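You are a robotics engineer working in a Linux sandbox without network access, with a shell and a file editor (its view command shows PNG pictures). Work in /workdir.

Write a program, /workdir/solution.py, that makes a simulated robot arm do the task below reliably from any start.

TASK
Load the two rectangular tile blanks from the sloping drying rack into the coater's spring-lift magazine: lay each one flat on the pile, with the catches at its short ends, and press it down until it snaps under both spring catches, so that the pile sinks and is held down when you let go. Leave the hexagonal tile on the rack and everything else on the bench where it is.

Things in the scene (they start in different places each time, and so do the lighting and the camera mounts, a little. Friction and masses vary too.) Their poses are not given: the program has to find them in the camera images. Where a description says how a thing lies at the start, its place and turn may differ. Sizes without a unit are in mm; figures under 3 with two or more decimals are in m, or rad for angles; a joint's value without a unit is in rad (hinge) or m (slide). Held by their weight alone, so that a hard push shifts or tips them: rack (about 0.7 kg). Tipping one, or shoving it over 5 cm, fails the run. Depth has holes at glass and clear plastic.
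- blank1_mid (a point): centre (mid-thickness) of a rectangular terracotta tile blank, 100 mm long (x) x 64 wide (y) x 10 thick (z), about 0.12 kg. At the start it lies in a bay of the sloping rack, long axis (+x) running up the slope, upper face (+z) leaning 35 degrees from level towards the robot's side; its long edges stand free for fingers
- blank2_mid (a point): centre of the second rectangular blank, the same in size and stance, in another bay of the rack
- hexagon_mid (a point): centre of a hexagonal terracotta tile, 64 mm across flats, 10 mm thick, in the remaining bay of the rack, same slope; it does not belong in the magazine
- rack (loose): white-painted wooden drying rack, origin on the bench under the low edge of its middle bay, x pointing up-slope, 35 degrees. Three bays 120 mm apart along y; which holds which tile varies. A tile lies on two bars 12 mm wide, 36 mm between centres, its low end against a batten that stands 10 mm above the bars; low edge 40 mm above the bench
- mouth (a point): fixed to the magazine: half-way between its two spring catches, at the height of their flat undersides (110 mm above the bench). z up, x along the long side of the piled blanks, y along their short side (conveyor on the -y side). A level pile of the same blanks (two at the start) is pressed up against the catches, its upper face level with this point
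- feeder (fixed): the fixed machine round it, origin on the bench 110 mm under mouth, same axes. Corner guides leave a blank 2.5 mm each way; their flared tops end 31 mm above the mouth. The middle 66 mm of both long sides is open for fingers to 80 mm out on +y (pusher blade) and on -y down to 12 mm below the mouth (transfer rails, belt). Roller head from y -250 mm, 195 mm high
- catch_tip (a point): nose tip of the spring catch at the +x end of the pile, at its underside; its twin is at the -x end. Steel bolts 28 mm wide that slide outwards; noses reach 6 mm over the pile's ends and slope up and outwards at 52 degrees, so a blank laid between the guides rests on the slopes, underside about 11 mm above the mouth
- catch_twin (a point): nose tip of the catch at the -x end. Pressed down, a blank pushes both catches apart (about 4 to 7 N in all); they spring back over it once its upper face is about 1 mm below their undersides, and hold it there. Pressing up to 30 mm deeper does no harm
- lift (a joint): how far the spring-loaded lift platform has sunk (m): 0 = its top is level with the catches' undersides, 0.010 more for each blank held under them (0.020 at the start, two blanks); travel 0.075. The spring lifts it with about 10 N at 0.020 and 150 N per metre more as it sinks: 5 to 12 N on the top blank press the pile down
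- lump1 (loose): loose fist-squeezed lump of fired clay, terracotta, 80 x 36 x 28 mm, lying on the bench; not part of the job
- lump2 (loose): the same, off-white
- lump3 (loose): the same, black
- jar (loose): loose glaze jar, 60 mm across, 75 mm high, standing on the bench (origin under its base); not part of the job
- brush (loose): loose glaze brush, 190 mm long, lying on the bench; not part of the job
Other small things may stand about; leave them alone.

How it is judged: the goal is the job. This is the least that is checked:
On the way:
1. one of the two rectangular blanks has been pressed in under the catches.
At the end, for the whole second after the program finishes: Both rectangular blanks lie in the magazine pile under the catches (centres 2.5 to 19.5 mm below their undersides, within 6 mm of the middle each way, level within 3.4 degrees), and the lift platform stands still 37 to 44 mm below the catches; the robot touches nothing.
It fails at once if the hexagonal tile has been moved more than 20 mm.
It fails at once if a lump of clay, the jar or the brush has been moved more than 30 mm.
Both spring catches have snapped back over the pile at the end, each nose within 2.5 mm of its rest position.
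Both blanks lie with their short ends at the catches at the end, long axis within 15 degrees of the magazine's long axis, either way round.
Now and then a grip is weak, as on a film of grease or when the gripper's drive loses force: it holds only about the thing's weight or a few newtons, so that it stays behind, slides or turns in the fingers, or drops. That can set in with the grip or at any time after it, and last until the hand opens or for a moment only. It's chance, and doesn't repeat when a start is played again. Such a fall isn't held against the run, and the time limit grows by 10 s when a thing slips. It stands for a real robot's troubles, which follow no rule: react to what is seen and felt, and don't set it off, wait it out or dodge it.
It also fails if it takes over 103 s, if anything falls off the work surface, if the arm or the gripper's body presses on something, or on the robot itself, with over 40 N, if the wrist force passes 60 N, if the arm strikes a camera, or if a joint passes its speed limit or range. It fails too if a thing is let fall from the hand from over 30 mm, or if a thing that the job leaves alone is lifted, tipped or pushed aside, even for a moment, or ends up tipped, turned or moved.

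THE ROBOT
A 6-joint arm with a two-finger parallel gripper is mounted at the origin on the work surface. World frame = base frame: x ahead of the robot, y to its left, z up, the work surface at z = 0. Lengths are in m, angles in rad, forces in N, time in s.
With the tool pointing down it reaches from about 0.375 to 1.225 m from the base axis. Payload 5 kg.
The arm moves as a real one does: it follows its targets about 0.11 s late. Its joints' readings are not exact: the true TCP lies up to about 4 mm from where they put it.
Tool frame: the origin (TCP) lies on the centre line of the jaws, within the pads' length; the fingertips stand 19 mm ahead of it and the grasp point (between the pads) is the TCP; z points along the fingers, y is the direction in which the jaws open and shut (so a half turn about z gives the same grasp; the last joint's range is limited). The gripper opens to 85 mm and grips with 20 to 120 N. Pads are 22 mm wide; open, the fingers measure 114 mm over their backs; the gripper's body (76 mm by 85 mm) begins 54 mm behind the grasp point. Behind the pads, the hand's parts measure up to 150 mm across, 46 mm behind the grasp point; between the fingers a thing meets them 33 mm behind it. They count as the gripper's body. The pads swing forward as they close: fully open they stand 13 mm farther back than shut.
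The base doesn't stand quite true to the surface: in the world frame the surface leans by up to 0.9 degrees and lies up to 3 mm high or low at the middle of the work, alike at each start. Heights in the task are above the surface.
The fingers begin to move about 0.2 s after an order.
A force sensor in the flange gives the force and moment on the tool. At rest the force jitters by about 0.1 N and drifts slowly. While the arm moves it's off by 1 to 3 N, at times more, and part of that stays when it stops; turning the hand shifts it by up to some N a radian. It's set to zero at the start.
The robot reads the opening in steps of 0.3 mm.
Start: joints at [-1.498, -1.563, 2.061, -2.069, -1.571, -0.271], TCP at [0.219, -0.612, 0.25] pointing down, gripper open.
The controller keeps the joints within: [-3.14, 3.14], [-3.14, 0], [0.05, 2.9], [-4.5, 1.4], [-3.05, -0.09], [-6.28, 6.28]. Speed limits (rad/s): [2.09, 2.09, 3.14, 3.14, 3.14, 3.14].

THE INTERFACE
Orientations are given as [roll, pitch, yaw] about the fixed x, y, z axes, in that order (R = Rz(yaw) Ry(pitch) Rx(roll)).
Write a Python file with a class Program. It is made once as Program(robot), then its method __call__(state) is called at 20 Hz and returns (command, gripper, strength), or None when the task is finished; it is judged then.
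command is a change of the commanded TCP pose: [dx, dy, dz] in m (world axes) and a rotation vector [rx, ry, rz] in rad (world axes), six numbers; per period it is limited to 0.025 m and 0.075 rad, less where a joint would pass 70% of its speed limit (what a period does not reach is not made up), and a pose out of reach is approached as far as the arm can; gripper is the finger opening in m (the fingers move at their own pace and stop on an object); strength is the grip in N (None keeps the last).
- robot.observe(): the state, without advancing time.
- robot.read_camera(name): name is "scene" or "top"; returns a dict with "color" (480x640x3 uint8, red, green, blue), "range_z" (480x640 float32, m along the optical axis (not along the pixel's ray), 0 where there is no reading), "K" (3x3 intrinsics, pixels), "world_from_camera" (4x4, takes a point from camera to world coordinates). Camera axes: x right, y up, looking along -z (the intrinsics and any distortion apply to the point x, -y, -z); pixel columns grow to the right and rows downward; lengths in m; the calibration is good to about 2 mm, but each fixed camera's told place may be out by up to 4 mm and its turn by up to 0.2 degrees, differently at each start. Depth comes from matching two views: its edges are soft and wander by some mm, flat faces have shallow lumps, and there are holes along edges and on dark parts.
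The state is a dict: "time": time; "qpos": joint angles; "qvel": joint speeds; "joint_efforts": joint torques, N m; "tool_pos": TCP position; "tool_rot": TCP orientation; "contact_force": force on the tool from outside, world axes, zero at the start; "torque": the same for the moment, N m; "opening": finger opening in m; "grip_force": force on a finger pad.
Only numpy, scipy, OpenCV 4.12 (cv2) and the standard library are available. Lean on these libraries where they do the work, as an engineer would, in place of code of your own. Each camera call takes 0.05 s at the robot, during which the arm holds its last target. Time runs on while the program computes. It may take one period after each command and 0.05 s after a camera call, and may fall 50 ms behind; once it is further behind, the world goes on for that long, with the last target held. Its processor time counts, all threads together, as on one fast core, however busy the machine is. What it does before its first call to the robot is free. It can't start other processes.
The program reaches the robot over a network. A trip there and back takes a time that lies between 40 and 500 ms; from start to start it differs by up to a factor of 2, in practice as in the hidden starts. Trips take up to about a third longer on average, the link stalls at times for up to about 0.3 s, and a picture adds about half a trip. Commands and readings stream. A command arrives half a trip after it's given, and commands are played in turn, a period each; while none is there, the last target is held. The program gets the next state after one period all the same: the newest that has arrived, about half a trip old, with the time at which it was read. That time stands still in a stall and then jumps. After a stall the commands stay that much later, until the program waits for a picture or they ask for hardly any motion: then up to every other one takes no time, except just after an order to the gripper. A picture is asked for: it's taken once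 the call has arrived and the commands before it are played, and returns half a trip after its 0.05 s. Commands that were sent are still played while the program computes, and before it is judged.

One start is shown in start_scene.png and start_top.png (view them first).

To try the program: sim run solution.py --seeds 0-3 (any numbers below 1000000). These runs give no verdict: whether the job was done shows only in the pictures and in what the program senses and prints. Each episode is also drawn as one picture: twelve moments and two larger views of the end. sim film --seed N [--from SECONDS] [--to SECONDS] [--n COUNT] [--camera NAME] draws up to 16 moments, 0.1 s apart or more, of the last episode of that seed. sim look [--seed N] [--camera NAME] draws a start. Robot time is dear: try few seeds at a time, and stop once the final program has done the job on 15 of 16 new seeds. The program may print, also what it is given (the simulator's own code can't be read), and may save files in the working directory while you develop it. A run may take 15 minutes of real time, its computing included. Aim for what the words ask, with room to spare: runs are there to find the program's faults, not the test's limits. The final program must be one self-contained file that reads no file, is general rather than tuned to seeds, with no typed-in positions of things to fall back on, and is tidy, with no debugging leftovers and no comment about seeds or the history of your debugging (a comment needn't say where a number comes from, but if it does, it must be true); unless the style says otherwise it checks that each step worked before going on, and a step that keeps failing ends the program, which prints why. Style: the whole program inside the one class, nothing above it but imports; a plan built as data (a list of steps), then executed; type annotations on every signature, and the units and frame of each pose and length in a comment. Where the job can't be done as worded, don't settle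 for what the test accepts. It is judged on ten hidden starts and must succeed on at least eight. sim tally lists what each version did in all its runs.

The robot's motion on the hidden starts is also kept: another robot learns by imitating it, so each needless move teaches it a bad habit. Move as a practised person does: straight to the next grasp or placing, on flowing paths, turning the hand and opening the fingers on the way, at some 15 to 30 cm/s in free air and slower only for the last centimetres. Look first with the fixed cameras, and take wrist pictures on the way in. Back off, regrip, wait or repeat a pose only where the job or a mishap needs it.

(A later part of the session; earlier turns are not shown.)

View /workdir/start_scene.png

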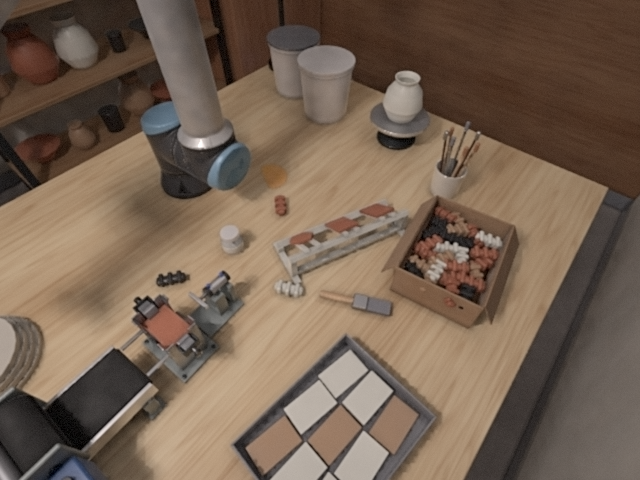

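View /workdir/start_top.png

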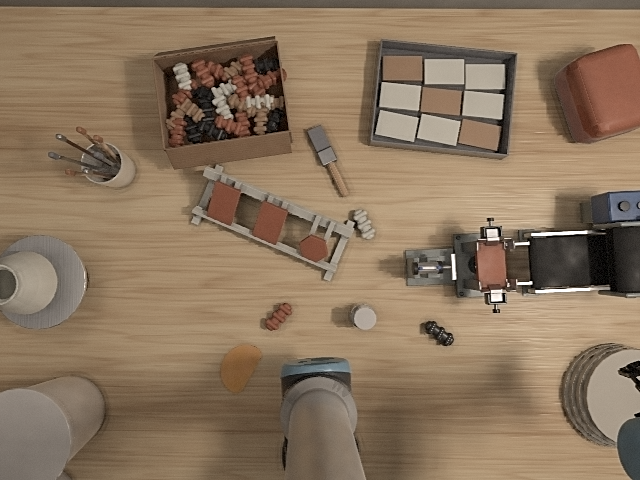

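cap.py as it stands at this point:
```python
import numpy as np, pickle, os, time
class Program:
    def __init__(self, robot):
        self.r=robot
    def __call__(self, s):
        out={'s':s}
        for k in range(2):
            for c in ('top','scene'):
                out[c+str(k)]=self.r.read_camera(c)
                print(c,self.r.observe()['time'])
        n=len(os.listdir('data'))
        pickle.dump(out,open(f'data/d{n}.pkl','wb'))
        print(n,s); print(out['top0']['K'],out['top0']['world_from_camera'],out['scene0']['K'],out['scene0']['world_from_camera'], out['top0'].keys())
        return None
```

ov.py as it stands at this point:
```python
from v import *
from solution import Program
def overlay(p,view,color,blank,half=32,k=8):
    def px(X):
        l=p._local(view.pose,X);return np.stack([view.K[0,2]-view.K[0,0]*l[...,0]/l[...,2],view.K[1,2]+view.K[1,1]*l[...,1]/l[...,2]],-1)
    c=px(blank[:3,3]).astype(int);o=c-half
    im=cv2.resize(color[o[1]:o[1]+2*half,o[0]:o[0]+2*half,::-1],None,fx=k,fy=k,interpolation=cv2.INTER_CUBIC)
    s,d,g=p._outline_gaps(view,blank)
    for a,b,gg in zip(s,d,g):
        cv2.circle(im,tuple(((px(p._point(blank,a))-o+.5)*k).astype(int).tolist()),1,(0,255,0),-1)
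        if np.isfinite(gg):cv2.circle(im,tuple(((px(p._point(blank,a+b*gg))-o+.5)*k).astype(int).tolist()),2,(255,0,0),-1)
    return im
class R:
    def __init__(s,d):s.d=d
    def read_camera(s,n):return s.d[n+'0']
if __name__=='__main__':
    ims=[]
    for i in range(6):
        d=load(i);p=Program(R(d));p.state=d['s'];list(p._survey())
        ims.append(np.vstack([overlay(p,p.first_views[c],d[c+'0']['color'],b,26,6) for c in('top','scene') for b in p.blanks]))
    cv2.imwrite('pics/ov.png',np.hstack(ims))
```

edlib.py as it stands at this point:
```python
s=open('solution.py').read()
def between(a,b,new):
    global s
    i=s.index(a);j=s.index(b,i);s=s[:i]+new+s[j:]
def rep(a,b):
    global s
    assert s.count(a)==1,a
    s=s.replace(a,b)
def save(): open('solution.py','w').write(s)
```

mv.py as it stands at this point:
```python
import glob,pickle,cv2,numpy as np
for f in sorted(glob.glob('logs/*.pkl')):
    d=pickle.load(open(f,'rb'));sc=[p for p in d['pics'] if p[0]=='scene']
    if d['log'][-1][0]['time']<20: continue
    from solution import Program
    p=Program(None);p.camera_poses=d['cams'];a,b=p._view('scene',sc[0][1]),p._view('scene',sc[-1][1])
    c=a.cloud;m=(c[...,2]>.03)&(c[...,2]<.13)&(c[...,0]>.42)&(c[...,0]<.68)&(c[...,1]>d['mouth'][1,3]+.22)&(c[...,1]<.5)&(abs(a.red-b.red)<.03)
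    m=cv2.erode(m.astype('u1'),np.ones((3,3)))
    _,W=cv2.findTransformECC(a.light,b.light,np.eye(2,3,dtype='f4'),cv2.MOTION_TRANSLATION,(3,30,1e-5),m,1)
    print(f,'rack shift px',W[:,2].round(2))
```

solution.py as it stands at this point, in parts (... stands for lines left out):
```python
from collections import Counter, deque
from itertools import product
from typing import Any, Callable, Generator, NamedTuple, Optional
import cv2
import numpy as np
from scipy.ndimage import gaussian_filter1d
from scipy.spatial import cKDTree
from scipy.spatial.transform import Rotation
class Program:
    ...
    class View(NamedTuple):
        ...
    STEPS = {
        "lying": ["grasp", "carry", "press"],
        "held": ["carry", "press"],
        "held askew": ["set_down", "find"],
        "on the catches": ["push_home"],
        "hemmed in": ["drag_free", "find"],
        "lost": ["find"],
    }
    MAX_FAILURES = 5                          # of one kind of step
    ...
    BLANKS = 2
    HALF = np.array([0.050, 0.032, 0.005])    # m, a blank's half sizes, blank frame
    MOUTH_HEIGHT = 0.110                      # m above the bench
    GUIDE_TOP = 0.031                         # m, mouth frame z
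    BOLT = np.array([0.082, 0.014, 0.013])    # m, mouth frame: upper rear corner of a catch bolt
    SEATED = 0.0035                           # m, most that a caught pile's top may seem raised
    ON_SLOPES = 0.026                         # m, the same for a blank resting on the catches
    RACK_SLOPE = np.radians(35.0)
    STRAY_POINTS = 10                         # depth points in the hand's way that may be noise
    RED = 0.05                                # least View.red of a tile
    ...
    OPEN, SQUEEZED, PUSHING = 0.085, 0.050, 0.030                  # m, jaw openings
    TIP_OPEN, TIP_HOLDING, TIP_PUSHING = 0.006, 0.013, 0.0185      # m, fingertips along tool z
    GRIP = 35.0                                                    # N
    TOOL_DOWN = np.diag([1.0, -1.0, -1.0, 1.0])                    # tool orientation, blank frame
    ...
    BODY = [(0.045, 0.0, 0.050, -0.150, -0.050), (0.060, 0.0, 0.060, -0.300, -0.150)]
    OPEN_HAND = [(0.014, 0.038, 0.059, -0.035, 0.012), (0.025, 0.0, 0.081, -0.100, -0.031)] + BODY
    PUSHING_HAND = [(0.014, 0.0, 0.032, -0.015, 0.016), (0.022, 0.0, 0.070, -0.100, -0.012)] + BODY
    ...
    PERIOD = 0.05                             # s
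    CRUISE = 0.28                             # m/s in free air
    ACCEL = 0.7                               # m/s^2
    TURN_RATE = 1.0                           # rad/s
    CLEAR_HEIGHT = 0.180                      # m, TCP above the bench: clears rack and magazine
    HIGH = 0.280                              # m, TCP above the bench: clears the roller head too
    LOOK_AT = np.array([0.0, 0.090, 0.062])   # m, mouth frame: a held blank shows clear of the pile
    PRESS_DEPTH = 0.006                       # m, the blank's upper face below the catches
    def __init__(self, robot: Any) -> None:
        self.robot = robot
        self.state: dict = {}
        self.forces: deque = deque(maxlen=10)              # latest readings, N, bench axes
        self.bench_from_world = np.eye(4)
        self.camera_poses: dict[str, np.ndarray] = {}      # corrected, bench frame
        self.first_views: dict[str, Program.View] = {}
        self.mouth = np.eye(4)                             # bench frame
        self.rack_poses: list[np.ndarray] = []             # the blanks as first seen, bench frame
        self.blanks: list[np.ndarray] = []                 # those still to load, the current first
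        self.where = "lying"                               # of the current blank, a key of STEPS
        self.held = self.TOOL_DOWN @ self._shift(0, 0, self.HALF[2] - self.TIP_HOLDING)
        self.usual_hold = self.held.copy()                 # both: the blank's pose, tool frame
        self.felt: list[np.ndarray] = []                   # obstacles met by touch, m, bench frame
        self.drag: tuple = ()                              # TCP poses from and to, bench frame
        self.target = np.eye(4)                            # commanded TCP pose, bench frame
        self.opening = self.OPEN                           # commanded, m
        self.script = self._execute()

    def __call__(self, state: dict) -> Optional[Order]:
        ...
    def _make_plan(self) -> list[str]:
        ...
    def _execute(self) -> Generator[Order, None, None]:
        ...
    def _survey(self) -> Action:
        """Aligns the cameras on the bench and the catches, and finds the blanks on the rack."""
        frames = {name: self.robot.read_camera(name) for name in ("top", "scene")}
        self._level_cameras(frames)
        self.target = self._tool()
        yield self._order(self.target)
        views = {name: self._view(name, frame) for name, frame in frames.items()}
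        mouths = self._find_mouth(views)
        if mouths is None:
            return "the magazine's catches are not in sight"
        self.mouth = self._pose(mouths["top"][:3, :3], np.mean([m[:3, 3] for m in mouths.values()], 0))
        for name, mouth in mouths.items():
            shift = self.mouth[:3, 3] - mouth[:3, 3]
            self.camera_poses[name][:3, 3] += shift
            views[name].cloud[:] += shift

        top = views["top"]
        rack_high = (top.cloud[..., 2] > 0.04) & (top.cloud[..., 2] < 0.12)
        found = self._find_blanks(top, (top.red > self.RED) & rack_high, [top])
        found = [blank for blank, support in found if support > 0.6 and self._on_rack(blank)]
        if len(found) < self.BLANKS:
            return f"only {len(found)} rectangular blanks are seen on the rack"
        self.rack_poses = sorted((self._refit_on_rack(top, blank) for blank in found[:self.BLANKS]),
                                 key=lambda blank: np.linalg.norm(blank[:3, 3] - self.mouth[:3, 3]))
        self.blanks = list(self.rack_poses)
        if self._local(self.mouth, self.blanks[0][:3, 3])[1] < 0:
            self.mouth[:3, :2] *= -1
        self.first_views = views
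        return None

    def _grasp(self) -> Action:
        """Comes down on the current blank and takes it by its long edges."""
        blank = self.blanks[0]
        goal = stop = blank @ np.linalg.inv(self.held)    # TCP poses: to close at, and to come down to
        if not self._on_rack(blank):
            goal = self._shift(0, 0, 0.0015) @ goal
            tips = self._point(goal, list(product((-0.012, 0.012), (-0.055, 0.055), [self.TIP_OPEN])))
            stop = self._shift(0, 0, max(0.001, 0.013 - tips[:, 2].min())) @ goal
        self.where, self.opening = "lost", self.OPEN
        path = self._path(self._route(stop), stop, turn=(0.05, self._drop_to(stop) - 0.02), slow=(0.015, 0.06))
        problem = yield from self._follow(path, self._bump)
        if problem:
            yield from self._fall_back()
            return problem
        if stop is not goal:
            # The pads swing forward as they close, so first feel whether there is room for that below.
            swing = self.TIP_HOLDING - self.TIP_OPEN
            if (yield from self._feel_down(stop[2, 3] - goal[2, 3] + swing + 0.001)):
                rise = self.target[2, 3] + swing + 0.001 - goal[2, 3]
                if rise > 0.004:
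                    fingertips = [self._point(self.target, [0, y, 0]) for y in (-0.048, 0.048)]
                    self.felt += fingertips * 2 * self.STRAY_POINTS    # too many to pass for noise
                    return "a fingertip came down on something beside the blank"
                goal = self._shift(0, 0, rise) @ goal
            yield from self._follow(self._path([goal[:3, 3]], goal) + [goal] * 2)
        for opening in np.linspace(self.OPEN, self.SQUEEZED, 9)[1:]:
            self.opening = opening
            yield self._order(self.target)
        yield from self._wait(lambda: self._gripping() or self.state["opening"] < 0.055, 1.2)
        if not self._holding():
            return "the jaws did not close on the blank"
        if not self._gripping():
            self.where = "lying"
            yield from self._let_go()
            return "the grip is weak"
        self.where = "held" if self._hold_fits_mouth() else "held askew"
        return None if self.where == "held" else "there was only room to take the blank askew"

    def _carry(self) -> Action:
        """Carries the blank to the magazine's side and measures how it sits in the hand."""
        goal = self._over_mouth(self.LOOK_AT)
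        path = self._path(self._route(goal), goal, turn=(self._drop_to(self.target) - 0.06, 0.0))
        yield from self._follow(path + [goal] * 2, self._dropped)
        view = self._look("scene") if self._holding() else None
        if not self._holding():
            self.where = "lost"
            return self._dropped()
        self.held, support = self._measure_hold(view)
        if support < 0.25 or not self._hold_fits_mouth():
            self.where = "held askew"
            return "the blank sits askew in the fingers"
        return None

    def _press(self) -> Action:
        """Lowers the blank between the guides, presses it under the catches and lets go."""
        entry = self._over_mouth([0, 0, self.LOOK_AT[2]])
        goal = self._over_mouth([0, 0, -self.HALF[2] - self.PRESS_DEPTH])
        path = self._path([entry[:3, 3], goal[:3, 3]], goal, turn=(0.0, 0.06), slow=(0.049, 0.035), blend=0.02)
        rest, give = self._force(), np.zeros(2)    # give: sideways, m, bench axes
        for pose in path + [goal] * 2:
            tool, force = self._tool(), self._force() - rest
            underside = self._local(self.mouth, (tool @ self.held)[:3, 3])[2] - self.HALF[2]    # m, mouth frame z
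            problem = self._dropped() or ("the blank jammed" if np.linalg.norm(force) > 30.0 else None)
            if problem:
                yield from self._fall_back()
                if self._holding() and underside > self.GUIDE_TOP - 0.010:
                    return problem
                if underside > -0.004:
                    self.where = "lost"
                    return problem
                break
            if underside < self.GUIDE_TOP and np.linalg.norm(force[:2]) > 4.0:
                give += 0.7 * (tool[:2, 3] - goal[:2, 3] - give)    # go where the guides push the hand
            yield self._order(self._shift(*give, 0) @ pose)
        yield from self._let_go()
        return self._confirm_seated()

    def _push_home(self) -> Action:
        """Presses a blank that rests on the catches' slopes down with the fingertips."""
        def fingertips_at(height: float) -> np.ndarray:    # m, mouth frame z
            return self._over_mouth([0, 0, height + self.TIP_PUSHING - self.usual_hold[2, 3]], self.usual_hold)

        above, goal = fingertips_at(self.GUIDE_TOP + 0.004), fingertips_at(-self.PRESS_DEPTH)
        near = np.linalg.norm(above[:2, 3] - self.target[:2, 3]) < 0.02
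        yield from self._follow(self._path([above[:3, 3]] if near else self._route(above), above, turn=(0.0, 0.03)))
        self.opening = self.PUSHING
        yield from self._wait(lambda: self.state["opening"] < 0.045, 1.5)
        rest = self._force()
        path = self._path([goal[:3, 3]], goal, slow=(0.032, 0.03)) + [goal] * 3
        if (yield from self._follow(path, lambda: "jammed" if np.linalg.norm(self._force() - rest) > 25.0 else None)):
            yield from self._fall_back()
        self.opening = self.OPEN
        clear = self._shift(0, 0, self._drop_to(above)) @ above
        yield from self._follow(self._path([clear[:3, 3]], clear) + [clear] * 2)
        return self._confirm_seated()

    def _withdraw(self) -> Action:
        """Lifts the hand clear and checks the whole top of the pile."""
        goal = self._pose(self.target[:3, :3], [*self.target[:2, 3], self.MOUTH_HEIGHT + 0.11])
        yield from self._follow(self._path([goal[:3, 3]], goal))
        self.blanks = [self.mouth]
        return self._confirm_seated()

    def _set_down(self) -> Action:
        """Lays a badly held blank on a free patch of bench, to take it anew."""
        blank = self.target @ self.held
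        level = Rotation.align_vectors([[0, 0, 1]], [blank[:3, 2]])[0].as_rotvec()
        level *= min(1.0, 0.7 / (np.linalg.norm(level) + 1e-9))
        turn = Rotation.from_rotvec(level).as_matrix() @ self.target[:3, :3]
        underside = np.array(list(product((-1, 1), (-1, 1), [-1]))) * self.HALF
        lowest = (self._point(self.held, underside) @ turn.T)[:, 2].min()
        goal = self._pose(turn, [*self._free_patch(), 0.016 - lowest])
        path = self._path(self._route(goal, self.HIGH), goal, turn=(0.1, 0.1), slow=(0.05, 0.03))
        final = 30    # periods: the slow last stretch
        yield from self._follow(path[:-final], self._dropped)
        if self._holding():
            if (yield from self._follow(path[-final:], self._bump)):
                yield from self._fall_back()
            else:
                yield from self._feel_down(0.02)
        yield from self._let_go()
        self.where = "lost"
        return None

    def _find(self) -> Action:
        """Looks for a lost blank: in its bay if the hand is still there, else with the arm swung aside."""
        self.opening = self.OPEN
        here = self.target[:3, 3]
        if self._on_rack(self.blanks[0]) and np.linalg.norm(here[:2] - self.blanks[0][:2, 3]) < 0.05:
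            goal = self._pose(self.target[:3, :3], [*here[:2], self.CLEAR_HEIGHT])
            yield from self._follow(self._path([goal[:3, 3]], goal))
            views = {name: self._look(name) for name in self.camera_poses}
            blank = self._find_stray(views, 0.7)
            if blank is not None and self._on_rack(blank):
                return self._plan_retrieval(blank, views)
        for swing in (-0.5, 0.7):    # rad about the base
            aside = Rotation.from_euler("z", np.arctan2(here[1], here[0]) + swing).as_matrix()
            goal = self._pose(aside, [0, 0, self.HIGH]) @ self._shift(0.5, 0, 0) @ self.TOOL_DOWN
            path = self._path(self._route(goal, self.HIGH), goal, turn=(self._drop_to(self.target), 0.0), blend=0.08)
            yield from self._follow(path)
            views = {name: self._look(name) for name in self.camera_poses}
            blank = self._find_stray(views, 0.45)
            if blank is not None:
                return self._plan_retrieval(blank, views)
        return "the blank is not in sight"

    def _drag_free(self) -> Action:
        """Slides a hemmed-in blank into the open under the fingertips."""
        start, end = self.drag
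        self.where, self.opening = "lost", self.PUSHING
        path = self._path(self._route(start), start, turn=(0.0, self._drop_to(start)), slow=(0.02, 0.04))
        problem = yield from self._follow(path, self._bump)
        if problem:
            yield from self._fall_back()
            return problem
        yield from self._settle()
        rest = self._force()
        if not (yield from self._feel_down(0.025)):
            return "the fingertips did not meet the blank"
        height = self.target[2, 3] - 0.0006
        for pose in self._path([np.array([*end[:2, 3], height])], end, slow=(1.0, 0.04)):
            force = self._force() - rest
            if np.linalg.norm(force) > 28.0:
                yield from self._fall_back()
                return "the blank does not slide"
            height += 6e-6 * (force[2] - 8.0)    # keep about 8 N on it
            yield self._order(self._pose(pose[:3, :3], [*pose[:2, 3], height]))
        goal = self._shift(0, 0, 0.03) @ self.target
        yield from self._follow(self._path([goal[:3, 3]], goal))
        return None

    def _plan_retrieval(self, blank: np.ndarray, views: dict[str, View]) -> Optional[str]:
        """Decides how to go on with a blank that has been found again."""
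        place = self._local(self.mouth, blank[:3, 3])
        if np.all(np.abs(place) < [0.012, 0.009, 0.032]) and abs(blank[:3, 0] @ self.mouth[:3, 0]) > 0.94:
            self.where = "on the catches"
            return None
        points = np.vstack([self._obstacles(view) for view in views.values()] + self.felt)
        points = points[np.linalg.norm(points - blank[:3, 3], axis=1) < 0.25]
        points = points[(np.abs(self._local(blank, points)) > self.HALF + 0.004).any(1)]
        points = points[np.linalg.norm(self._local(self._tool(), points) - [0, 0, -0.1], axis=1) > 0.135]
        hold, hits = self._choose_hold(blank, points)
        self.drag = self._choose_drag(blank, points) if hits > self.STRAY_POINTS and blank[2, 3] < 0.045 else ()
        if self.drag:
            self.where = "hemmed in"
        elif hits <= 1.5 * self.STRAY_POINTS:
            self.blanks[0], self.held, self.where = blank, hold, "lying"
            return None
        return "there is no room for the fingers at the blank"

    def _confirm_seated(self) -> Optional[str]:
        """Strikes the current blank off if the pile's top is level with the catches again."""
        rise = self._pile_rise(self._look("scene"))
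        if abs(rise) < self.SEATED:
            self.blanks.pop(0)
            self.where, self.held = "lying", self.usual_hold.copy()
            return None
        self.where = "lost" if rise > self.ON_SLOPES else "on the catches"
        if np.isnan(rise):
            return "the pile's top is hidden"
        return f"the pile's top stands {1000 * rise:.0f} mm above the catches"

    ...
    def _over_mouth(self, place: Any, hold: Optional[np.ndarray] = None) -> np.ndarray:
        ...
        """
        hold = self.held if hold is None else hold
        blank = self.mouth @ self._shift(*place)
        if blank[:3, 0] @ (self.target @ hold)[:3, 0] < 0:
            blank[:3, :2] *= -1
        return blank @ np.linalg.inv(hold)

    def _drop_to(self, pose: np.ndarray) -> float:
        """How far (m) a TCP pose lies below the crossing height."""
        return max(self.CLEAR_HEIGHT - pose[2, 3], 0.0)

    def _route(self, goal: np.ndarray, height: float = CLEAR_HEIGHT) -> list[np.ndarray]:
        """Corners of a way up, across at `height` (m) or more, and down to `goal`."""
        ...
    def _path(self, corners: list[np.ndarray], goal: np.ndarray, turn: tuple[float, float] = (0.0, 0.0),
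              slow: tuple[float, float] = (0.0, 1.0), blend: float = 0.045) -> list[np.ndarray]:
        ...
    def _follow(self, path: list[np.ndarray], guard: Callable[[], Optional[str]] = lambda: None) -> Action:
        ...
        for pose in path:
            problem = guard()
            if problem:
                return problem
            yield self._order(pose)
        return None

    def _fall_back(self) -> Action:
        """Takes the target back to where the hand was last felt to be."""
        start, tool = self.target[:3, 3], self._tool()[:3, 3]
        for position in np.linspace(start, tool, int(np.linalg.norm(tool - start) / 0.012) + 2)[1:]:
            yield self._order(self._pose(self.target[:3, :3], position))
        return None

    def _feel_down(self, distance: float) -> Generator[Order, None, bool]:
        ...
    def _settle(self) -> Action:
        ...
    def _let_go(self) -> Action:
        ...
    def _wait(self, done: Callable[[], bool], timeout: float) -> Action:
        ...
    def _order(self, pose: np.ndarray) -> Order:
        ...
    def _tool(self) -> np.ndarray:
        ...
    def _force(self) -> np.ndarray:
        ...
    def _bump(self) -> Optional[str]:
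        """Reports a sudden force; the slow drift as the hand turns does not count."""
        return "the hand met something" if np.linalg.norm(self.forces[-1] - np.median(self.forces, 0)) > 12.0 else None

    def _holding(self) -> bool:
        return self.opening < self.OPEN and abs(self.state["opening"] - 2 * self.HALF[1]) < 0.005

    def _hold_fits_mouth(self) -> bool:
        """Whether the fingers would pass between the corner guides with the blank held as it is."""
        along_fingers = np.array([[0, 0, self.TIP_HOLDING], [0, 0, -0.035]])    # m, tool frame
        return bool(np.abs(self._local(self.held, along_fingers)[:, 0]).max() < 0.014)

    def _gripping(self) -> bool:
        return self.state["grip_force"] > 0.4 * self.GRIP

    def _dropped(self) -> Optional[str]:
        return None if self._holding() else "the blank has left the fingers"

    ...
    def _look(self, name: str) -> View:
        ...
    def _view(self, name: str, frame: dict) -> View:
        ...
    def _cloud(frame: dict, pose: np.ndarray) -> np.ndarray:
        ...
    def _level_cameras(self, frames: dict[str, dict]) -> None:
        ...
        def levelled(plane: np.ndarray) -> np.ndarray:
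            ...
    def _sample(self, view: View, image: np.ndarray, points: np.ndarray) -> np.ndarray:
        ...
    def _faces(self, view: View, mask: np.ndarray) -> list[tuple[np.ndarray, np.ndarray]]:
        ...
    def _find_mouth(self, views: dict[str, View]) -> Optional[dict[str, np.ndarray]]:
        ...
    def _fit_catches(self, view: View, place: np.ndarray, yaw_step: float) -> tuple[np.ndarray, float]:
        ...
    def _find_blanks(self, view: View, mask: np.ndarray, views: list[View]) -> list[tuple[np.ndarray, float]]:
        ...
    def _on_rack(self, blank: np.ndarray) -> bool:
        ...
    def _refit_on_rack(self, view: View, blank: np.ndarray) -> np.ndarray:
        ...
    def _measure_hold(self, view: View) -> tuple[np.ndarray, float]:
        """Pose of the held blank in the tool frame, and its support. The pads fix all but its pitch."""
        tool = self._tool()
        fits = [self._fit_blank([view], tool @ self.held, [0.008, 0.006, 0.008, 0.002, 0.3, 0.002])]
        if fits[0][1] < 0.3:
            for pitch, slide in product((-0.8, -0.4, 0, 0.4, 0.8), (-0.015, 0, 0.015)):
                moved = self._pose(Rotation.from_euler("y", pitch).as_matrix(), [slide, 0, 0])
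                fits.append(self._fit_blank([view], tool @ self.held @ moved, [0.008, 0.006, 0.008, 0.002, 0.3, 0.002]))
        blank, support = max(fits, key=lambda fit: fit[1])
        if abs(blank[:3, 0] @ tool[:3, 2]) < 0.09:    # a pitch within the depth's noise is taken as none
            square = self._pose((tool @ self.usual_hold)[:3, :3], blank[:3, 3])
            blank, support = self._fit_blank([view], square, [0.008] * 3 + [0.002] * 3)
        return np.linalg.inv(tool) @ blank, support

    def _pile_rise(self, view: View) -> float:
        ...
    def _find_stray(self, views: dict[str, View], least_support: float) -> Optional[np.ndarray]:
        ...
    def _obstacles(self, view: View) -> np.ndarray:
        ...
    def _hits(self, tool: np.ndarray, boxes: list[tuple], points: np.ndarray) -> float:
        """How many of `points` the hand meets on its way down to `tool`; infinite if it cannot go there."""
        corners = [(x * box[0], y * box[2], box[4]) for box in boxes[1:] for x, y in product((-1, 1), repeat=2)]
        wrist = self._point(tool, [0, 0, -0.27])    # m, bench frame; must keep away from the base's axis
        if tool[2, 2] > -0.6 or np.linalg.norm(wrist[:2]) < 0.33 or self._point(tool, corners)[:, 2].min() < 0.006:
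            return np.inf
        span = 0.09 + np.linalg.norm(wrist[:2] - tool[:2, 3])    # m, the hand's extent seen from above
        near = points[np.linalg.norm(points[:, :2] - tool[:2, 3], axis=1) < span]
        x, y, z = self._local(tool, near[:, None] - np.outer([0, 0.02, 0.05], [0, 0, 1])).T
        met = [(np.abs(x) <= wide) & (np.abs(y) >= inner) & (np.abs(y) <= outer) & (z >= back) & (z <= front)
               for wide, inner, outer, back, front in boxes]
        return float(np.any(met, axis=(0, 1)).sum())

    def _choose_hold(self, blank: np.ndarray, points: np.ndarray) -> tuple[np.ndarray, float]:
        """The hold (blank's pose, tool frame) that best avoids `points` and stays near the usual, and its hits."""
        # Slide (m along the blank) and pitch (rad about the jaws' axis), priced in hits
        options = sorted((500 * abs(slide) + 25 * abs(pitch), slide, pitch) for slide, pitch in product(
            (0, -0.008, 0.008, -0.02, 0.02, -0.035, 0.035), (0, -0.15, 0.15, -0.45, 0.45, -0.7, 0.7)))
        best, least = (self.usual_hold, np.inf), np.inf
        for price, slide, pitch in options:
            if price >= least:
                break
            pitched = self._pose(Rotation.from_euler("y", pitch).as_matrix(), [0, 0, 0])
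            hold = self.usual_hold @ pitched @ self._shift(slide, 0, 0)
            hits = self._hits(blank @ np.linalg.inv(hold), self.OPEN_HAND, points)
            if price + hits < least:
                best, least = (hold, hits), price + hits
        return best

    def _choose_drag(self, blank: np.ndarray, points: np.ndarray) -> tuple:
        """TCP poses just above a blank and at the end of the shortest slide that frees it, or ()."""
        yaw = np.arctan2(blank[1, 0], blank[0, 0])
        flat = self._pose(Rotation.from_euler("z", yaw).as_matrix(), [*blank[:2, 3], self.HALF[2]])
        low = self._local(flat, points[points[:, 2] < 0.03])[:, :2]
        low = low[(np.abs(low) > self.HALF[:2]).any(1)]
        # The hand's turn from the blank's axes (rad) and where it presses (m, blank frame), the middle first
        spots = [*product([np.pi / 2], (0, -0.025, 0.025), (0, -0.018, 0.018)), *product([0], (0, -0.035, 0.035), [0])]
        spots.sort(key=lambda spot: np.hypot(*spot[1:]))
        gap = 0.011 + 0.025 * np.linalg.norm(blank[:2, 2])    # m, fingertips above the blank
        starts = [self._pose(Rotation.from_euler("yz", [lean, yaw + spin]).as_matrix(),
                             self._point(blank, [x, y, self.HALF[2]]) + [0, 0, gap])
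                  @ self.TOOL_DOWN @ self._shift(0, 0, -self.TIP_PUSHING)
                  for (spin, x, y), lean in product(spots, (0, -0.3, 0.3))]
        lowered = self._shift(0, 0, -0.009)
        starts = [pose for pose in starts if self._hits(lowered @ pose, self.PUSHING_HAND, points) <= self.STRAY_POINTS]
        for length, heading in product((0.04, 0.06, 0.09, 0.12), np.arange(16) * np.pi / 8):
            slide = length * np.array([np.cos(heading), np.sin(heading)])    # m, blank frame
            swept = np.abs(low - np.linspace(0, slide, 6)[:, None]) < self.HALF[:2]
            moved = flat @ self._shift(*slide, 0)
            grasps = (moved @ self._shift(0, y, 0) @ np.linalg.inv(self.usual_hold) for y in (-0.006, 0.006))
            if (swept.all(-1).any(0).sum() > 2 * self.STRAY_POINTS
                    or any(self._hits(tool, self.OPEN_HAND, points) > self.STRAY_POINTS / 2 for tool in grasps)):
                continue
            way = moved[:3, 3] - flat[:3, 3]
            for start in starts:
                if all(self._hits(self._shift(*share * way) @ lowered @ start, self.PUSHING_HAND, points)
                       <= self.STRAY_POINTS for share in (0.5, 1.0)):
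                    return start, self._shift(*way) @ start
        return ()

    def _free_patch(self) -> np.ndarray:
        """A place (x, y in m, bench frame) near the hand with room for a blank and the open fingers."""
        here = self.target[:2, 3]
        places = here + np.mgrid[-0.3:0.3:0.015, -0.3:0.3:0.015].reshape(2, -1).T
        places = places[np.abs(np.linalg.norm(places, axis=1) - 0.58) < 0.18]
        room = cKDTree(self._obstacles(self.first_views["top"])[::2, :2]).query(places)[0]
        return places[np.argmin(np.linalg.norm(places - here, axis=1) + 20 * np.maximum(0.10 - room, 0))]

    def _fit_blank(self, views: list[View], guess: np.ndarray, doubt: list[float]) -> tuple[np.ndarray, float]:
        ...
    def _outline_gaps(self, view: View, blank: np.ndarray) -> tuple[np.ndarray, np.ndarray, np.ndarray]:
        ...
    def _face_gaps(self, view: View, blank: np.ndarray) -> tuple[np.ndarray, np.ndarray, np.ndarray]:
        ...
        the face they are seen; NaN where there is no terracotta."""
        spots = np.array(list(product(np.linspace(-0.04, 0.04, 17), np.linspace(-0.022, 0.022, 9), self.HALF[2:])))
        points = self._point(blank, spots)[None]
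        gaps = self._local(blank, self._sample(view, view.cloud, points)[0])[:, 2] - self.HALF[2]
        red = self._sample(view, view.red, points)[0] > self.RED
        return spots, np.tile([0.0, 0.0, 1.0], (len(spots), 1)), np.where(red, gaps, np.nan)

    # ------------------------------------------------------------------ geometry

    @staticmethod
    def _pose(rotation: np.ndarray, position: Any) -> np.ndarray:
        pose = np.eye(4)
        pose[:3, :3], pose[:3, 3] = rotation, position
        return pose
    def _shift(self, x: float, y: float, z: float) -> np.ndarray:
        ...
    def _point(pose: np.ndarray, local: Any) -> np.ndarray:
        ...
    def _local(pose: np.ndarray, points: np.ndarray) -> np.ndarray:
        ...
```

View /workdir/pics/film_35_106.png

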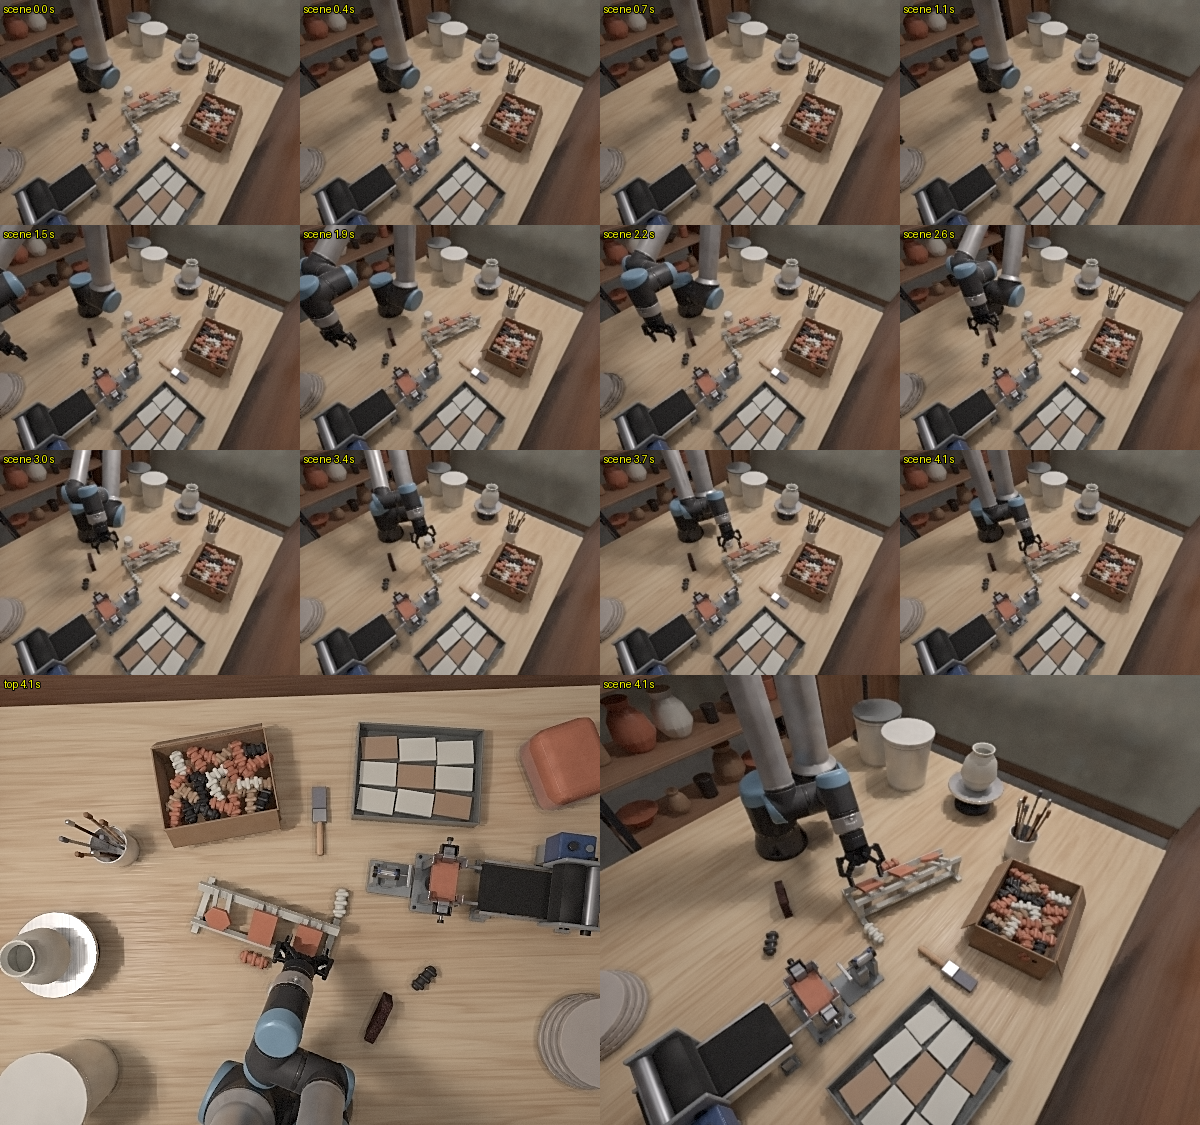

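```bash
cd /workdir; rm data/*; sim run cap.py --seeds 106 >/dev/null; cat > kin.py <<'E'
import glob,pickle,numpy as np
from scipy.spatial.transform import Rotation as Ro
from scipy.optimize import least_squares
np.set_printoptions(precision=3,suppress=True,linewidth=150)
def dh(t,d,a,al):
    c,s,ca,sa=np.cos(t),np.sin(t),np.cos(al),np.sin(al)
    return np.array([[c,-s*ca,s*sa,a*c],[s,c*ca,-c*sa,a*s],[0,sa,ca,d],[0,0,0,1]])
def fk(q,P,all=False):
    T=dh(np.pi,0,0,0);o=[]
    for t,d,a,al in zip(q,[P[0],0,0,P[3],P[4],P[5]],[0,-P[1],-P[2],0,0,0],[np.pi/2,0,0,np.pi/2,-np.pi/2,0]):T=T@dh(t,d,a,al);o.append(T)
    T=T@dh(P[6],0,0,0)
    return o if all else T
S=[l[0] for f in glob.glob('logs/*.pkl') for l in pickle.load(open(f,'rb'))['log'][::40]]
def err(T,p,R):return np.r_[T[:3,3]-p,.3*Ro.from_matrix(T[:3,:3]@R.T).as_rotvec()]
r=min((least_squares(lambda P:np.concatenate([err(fk(s['qpos'],P),s['tool_pos'],Ro.from_euler('xyz',s['tool_rot']).as_matrix()) for s in S[::3]]),[.181,.613,.571,.174,.12,.27,a]) for a in(0,3)),key=lambda r:r.cost);P=r.x
print(P,abs(r.fun).max(),'max q3 logged',max(s['qpos'][2] for s in S))
def ik(T):return least_squares(lambda q:err(fk(q,P),T[:3,3],T[:3,:3]),[-.4,-1.5,2.5,-2.8,-1.57,-.3]).x
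def rep(T,tag):
    q=ik(T);o=fk(q,P,True);w1=o[2][:3,3]-o[0][:3,3];print(tag,q,'shoulder-wrist1 %.3f'%np.linalg.norm(w1))
from ov import *
d=load(0);p=Program(R(d));p.state=d['s'];list(p._survey());b=p.blanks[0];print(b[:3,3],np.degrees(np.arctan2(b[1,0],b[0,0])))
g=b@np.linalg.inv(p.held)
for dz in(.1,.06,.03,0):rep(p._shift(0,0,dz)@g,f'106 dz{dz}')
for x,y,yaw in((.45,-.02,-25),(.47,0,-15),(.48,0,0),(.5,0,10),(.5,0,-10),(.5,.03,25),(.526,.085,-13),(.536,.047,-2)):
  for tilt in(35,27,20):
    rep(p._pose(Ro.from_euler('yz',[-tilt,yaw],degrees=True).as_matrix(),[x,y,.073])@np.linalg.inv(p.held),f'{x,y,yaw} t{tilt}')
E
python3 kin.py
```

```text
[0.181 0.613 0.571 0.174 0.12  0.271 4.712] 2.914335439641036e-16 max q3 logged 2.7294016707341964
[0.432 0.014 0.074] -20.232952956532007
106 dz0.1 [-0.403 -2.05   2.804 -2.935 -1.541 -0.041] shoulder-wrist1 0.203
106 dz0.06 [-0.403 -1.889  2.854 -3.145 -1.541 -0.041] shoulder-wrist1 0.175
106 dz0.03 [-0.403 -1.731  2.885 -3.335 -1.541 -0.041] shoulder-wrist1 0.157
106 dz0 [-0.403 -1.538  2.909 -3.552 -1.541 -0.041] shoulder-wrist1 0.144
(0.45, -0.02, -25) t35 [-0.444 -1.499  2.871 -3.554 -1.566 -0.006] shoulder-wrist1 0.165
(0.45, -0.02, -25) t27 [-0.443 -1.639  2.808 -3.211 -1.568 -0.006] shoulder-wrist1 0.201
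(0.45, -0.02, -25) t20 [-0.442 -1.698  2.747 -2.969 -1.569 -0.006] shoulder-wrist1 0.236
(0.47, 0, -15) t35 [-0.448 -1.491  2.853 -3.535 -1.464 -0.153] shoulder-wrist1 0.176
(0.47, 0, -15) t27 [-0.428 -1.615  2.785 -3.206 -1.496 -0.148] shoulder-wrist1 0.214
(0.47, 0, -15) t20 [-0.412 -1.666  2.721 -2.971 -1.52  -0.141] shoulder-wrist1 0.251
(0.48, 0, 0) t35 [-0.575 -1.534  2.852 -3.42  -1.254 -0.488] shoulder-wrist1 0.176
(0.48, 0, 0) t27 [-0.515 -1.633  2.778 -3.133 -1.345 -0.467] shoulder-wrist1 0.218
(0.48, 0, 0) t20 [-0.469 -1.667  2.71  -2.927 -1.415 -0.445] shoulder-wrist1 0.257
(0.5, 0, 10) t35 [-0.612 -1.539  2.809 -3.3   -1.153 -0.687] shoulder-wrist1 0.200
(0.5, 0, 10) t27 [-0.54  -1.612  2.736 -3.063 -1.269 -0.658] shoulder-wrist1 0.242
(0.5, 0, 10) t20 [-0.483 -1.636  2.67  -2.886 -1.36  -0.628] shoulder-wrist1 0.279
(0.5, 0, -10) t35 [-0.45  -1.462  2.803 -3.504 -1.414 -0.228] shoulder-wrist1 0.204
(0.5, 0, -10) t27 [-0.423 -1.567  2.736 -3.199 -1.459 -0.222] shoulder-wrist1 0.242
(0.5, 0, -10) t20 [-0.402 -1.61   2.672 -2.973 -1.494 -0.214] shoulder-wrist1 0.279
(0.5, 0.03, 25) t35 [-0.615 -1.586  2.785 -3.104 -1.05  -0.961] shoulder-wrist1 0.214
(0.5, 0.03, 25) t27 [-0.529 -1.632  2.717 -2.937 -1.188 -0.91 ] shoulder-wrist1 0.253
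(0.5, 0.03, 25) t20 [-0.459 -1.644  2.655 -2.806 -1.301 -0.865] shoulder-wrist1 0.288
(0.526, 0.085, -13) t35 [-0.147 -1.399  2.713 -3.494 -1.616  0.065] shoulder-wrist1 0.255
(0.526, 0.085, -13) t27 [-0.154 -1.491  2.658 -3.207 -1.604  0.065] shoulder-wrist1 0.287
(0.526, 0.085, -13) t20 [-0.16  -1.536  2.601 -2.984 -1.594  0.063] shoulder-wrist1 0.319
(0.536, 0.047, -2) t35 [-0.337 -1.419  2.733 -3.473 -1.399 -0.25 ] shoulder-wrist1 0.244
(0.536, 0.047, -2) t27 [-0.31  -1.506  2.668 -3.189 -1.447 -0.247] shoulder-wrist1 0.280
(0.536, 0.047, -2) t20 [-0.289 -1.544  2.606 -2.971 -1.485 -0.24 ] shoulder-wrist1 0.316
```

```bash
cd /workdir; cp solution.py v2.py; cat > ed.py <<'E'
from edlib import *
rep('''    # Motion
''','''    # Arm, m: shoulder above the base, wrist's offset from the arm's plane, between the wrist joints, wrist to TCP
    SHOULDER, WRIST_OFFSET, WRIST_LINK, HAND_LENGTH = 0.181, 0.174, 0.120, 0.271
    LEAST_SPAN, EASY_SPAN = 0.190, 0.225      # m from shoulder to wrist; folded much closer, the arm meets itself

    # Motion
''')
rep('''        self.held = self.TOOL_DOWN @ self._shift(0, 0, self.HALF[2] - self.TIP_HOLDING)
        self.usual_hold = self.held.copy()                 # both: the blank's pose, tool frame
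''','''        self.usual_hold = self._hold(0.0, 0.0)             # a hold is a blank's pose in the tool frame
        self.held = self.usual_hold                        # the current blank's hold, planned or measured
''')
rep('''        self.first_views = views
''','''        self.first_views = views
        self._take_up_next()
''')
rep('''            self.where, self.held = "lying", self.usual_hold.copy()
''','''            self._take_up_next()
''')
rep('''    def _plan_retrieval(''','''    def _take_up_next(self) -> None:
        """Plans the hold on the next blank in the rack."""
        self.where = "lying"
        if self.blanks:
            self.held = self._choose_hold(self.blanks[0], np.empty((0, 3)))[0]

    def _plan_retrieval(''')
rep('''        yield from self._let_go()
        return self._confirm_seated()
''','''        yield from self._let_go()
        if abs(self.held[2, 0]) > 0.05:    # a leaning hand hides the pile
            yield from self._rise_to(self.CLEAR_HEIGHT)
        return self._confirm_seated()
''')
rep('''        clear = self._shift(0, 0, self._drop_to(above)) @ above
        yield from self._follow(self._path([clear[:3, 3]], clear) + [clear] * 2)
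''','''        yield from self._rise_to(self.CLEAR_HEIGHT)
''')
rep('''        goal = self._pose(self.target[:3, :3], [*self.target[:2, 3], self.MOUTH_HEIGHT + 0.11])
        yield from self._follow(self._path([goal[:3, 3]], goal))
''','''        yield from self._rise_to(self.MOUTH_HEIGHT + 0.11)
''')
rep('''            goal = self._pose(self.target[:3, :3], [*here[:2], self.CLEAR_HEIGHT])
            yield from self._follow(self._path([goal[:3, 3]], goal))
''','''            yield from self._rise_to(self.CLEAR_HEIGHT)
''')
rep('''        goal = self._shift(0, 0, 0.03) @ self.target
        yield from self._follow(self._path([goal[:3, 3]], goal))
''','''        yield from self._rise_to(self.target[2, 3] + 0.03)
''')
rep("if abs(self.held[2, 0]) > 0.05:    # a leaning hand hides the pile","if abs(self.held[2, 0]) > 0.05:    # a leaning hand hides the pile\n            if len(self.blanks) == 1:\n                return None") if 0 else None
rep('''    def _fall_back(''','''    def _rise_to(self, height: float) -> Action:
        """Moves the TCP straight up to `height` (m above the bench)."""
        goal = self._pose(self.target[:3, :3], [*self.target[:2, 3], height])
        return (yield from self._follow(self._path([goal[:3, 3]], goal)))

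    def _fall_back(''')
rep('''    def _drop_to(''','''    def _span(self, tool: np.ndarray) -> float:
        """Distance (m) from the shoulder's axis to the first wrist joint's with the TCP at `tool`."""
        wrist = self._point(tool, [0, 0, -self.HAND_LENGTH])
        offset = np.arcsin(min(self.WRIST_OFFSET / np.linalg.norm(wrist[:2]), 1.0))
        outward, across, _ = Rotation.from_euler("z", np.arctan2(wrist[1], wrist[0]) - offset).as_matrix().T
        link = np.cross(across, tool[:3, 2])
        joint = wrist + self.WRIST_LINK * link / np.linalg.norm(link)
        return float(np.hypot(joint @ outward, joint[2] - self.SHOULDER))

    def _drop_to(''')
between("    def _hold_fits_mouth","    def _gripping","")
rep("self._hold_fits_mouth() else","self._fits_mouth(self.held) else")
rep("not self._hold_fits_mouth()","not self._fits_mouth(self.held)")
between("        wrist = self._point(tool, [0, 0, -0.27])","        x, y, z = self._local(tool, near",'''        if tool[2, 2] > -0.6 or self._span(tool) < self.LEAST_SPAN or self._point(tool, corners)[:, 2].min() < 0.006:
            return np.inf
        extent = 0.09 + self.HAND_LENGTH * np.linalg.norm(tool[:2, 2])    # m, of the hand seen from above
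        near = points[np.linalg.norm(points[:, :2] - tool[:2, 3], axis=1) < extent]
''')
between("    def _choose_hold","    def _choose_drag",'''    def _hold(self, slide: float, pitch: float) -> np.ndarray:
        """A blank's pose in the tool frame, fingertips flush with its underside.

        slide: m along the blank. pitch: rad about the jaws' axis; a pitched hand is shifted so
        that its fingers stay centred between the magazine's guides.
        """
        pitched = self._pose(Rotation.from_euler("y", pitch).as_matrix(), [0, 0, self.HALF[2] - self.TIP_HOLDING])
        return self.TOOL_DOWN @ pitched @ self._shift(slide - 0.02 * pitch, 0, 0)

    def _fits_mouth(self, hold: np.ndarray) -> bool:
        """Whether the hand clears the magazine's guides when it presses a blank home in this hold."""
        along_fingers = np.array([[0, 0, self.TIP_HOLDING], [0, 0, -0.035]])    # m, tool frame
        return abs(hold[2, 0]) < 0.3 and np.abs(self._local(hold, along_fingers)[:, 0]).max() < 0.016

    def _choose_hold(self, blank: np.ndarray, points: np.ndarray) -> tuple[np.ndarray, float]:
        """The hold that avoids `points`, spares the arm and stays nearest the usual, and its hits."""
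        options = []    # price, in hits, and hold
        for slide, pitch in product((0, -0.008, 0.008, -0.02, 0.02, -0.035, 0.035),
                                    (0, -0.13, 0.13, -0.26, 0.26, -0.45, 0.45, -0.7, 0.7)):
            hold = self._hold(slide, pitch)
            cramp = max(self.EASY_SPAN - self._span(blank @ np.linalg.inv(hold)), 0.0)
            options.append((500 * (abs(slide) + cramp) + 25 * abs(pitch) + 20 * (not self._fits_mouth(hold)), hold))
        best, least = (self.usual_hold, np.inf), np.inf
        for price, hold in sorted(options, key=lambda option: option[0]):
            if price >= least:
                break
            hits = self._hits(blank @ np.linalg.inv(hold), self.OPEN_HAND, points)
            if price + 2 * hits < least:
                best, least = (hold, hits), price + 2 * hits
        return best

''')
between("        if abs(blank[:3, 0] @ tool[:3, 2]) < 0.09","        return np.linalg.inv(tool) @ blank, support",'''        # A turn within the depth's noise is taken as none; a leaning hand leaves less of the face to see.
        expected = (tool @ self.held)[:3, :3]
        if abs(blank[:3, 0] @ expected[:, 2]) < 0.09 + 0.5 * abs(self.held[2, 0]):
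            blank, support = self._fit_blank([view], self._pose(expected, blank[:3, 3]), [0.008] * 3 + [0.002] * 3)
''')
rep("goal = self._pose(turn, [*self._free_patch(), 0.016 - lowest])","goal = self._free_patch(turn, 0.016 - lowest)")
between("    def _free_patch","        here = self.target[:2, 3]",'''    def _free_patch(self, turn: np.ndarray, height: float) -> np.ndarray:
        """A TCP pose with this turn and height (m), near the hand, with room for a blank and the open fingers."""
''')
rep('''        return places[np.argmin(np.linalg.norm(places - here, axis=1) + 20 * np.maximum(0.10 - room, 0))]
''','''        order = np.argsort(np.linalg.norm(places - here, axis=1) + 20 * np.maximum(0.10 - room, 0))
        poses = (self._pose(turn, [*place, height]) for place in places[order])
        return next(pose for pose in poses if self._span(pose) > self.EASY_SPAN)
''')
rep("    # ------------------------------------------------------------------ geometry","    # ------------------------------------------------------------------ geometry")
save()
E
python3 ed.py; cat > sp.py <<'E'
from kin import *
import time
print('----');t=time.process_time();p._take_up_next();print('t',time.process_time()-t)
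for x,y,yaw in((.432,.014,-20),(.41,0,-25),(.42,-.03,-25),(.40,0,-25),(.47,0,-15),(.48,0,0),(.5,0,10),(.46,.2,25),(.536,.047,-2)):
  for mx,my,myaw in((.4,-.17,15),(.56,-.35,-15)):
    b=p._pose(Ro.from_euler('yz',[-35,yaw],degrees=True).as_matrix(),[x,y,.073]);p.blanks=[b];p._take_up_next();g=b@np.linalg.inv(p.held)
    p.mouth=p._pose(Ro.from_euler('z',myaw,degrees=True).as_matrix(),[mx,my,.11])
    p.target=p._tool();A=p._path(p._route(g),g,turn=(.05,p._drop_to(g)-.02));p.target=g;l=p._over_mouth(p.LOOK_AT);A+=p._path(p._route(l),l,turn=(p._drop_to(g)-.06,0))
    q=np.array([-1.498,-1.563,2.061,-2.069,-1.571,-.271]);Q=[q]
    for T in A:q=least_squares(lambda q:err(fk(q,P),T[:3,3],T[:3,:3]),q).x;Q.append(q)
    Q=np.array(Q);print((x,y,yaw),'lean',p.held[2,0].round(2),p._fits_mouth(p.held),'span %.3f min %.3f'%(p._span(g),min(map(p._span,A))),'q3 %.2f'%Q[:,2].max(),'speed',(abs(np.diff(Q,axis=0)).max(0)/.05/[2.09,2.09,3.14,3.14,3.14,3.14]).round(2))
E
python3 sp.py | sed -n '/----/,$p'
```

```text
----
t 0.004265870999999866
(0.432, 0.014, -20) lean -0.26 True span 0.220 min 0.220 q3 2.77 speed [0.44 0.35 0.17 0.52 0.13 0.29]
(0.432, 0.014, -20) lean -0.26 True span 0.220 min 0.220 q3 2.77 speed [0.44 0.35 0.22 0.36 0.08 0.21]
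(0.41, 0, -25) lean -0.26 True span 0.201 min 0.201 q3 2.81 speed [0.46 0.37 0.16 0.47 0.12 0.27]
(0.41, 0, -25) lean -0.26 True span 0.201 min 0.201 q3 2.81 speed [0.46 0.37 0.23 0.37 0.09 0.23]
(0.42, -0.03, -25) lean -0.26 True span 0.208 min 0.208 q3 2.80 speed [0.43 0.36 0.15 0.44 0.12 0.24]
(0.42, -0.03, -25) lean -0.26 True span 0.208 min 0.208 q3 2.80 speed [0.43 0.36 0.24 0.37 0.08 0.21]
(0.4, 0, -25) lean -0.26 True span 0.191 min 0.191 q3 2.83 speed [0.47 0.37 0.16 0.46 0.12 0.27]
(0.4, 0, -25) lean -0.26 True span 0.191 min 0.191 q3 2.83 speed [0.47 0.37 0.23 0.37 0.09 0.24]
(0.47, 0, -15) lean -0.26 True span 0.245 min 0.245 q3 2.73 speed [0.39 0.34 0.18 0.55 0.14 0.27]
(0.47, 0, -15) lean -0.26 True span 0.245 min 0.245 q3 2.73 speed [0.39 0.34 0.22 0.36 0.08 0.18]
(0.48, 0, 0) lean -0.26 True span 0.251 min 0.251 q3 2.72 speed [0.37 0.34 0.18 0.51 0.18 0.17]
(0.48, 0, 0) lean -0.26 True span 0.251 min 0.251 q3 2.72 speed [0.37 0.34 0.22 0.35 0.11 0.16]
(0.5, 0, 10) lean -0.13 True span 0.236 min 0.236 q3 2.75 speed [0.36 0.38 0.16 0.5  0.21 0.19]
(0.5, 0, 10) lean -0.13 True span 0.236 min 0.236 q3 2.75 speed [0.36 0.38 0.21 0.36 0.16 0.19]
(0.46, 0.2, 25) lean -0.13 True span 0.235 min 0.235 q3 2.75 speed [0.44 0.39 0.12 0.39 0.15 0.2 ]
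(0.46, 0.2, 25) lean -0.13 True span 0.235 min 0.235 q3 2.75 speed [0.44 0.39 0.14 0.34 0.09 0.2 ]
(0.536, 0.047, -2) lean 0.0 True span 0.244 min 0.244 q3 2.73 speed [0.38 0.47 0.12 0.53 0.14 0.31]
(0.536, 0.047, -2) lean 0.0 True span 0.244 min 0.244 q3 2.73 speed [0.38 0.43 0.18 0.4  0.1  0.16]
```

```bash
cd /workdir; cat >> devtail.py <<'E'
def _mh(self, v):
    h, s = _Base._measure_hold(self, v)
    print('held', round(s, 2), (h[:3, 3] * 1e3).round(1), 'plan', (self.held[:3, 3] * 1e3).round(1), 'lean', h[2, 0].round(2), (self._local(h, np.array([[0, 0, .013], [0, 0, -.035]]))[:, 0] * 1e3).round(1)); return h, s
def _pr(self, v):
    r = _Base._pile_rise(self, v); print('rise', round(r * 1e3, 1)); return r
Program._measure_hold = _mh; Program._pile_rise = _pr
E
cat solution.py devtail.py > dev.py; sim run dev.py --seeds 106; (cat dev.py; echo "Program.EASY_SPAN=.34") > devl.py; sim run devl.py --seeds 3,5
```

```text
seed 106: ran (23.17 s, 0.05 s of it while the program computed)
  peaks (forces smoothed over 0.04 s; joint_speed as a share of its limit): {'wrist_N': 12.51, 'joint_speed': 0.42}
  printed:
    held 0.55 [-4.2  4.8 11.2] plan [-2.7  0.   8.7] lean -0.26 [ 3.6 15.9]
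    rise 0.3
    held 0.58 [-2.8  5.3  9.6] plan [0. 0. 8.] lean 0.0 [2.8 2.8]
    rise 0.5
    rise 0.6
    Both blanks are held under the catches.
    log 578_338
seed 106 drawn, picture: /workdir/pics/film_37_106.png
1 run
seed 3: ran (44.55 s, 0.29 s of it while the program computed)
  peaks (forces smoothed over 0.04 s; joint_speed as a share of its limit): {'wrist_N': 23.65, 'joint_speed': 0.31}
  printed:
    held 0.51 [3.5 4.4 9.2] plan [5.  0.  6.7] lean -0.26 [-4.3  8. ]
    rise 0.4
    held 0.53 [-5.5  3.5 12.5] plan [-2.7  0.   8.7] lean -0.26 [ 5.2 17.5]
    15.8 s, carry: the blank sits askew in the fingers
    log 557_268
    held 0.55 [ 1.2  5.9 11. ] plan [0. 0. 8.] lean 0.0 [-1.2 -1.2]
    rise -0.4
    rise 0.6
    Both blanks are held under the catches.
    log 557_268
seed 5: ran (25.22 s, 0.07 s of it while the program computed)
  peaks (forces smoothed over 0.04 s; joint_speed as a share of its limit): {'wrist_N': 10.22, 'joint_speed': 0.35}
  printed:
    held 0.51 [1.7 4.9 7.2] plan [5.  0.  6.7] lean -0.26 [-3.2  9.2]
    rise 0.1
    held 0.58 [-4.8  4.8  6.9] plan [0. 0. 8.] lean -0.0 [4.8 4.8]
    rise 2.8
    rise 0.1
    Both blanks are held under the catches.
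    log 437_346
seed 3 drawn, picture: /workdir/pics/film_39_3.png
seed 5 drawn, picture: /workdir/pics/film_39_5.png
2 run
```

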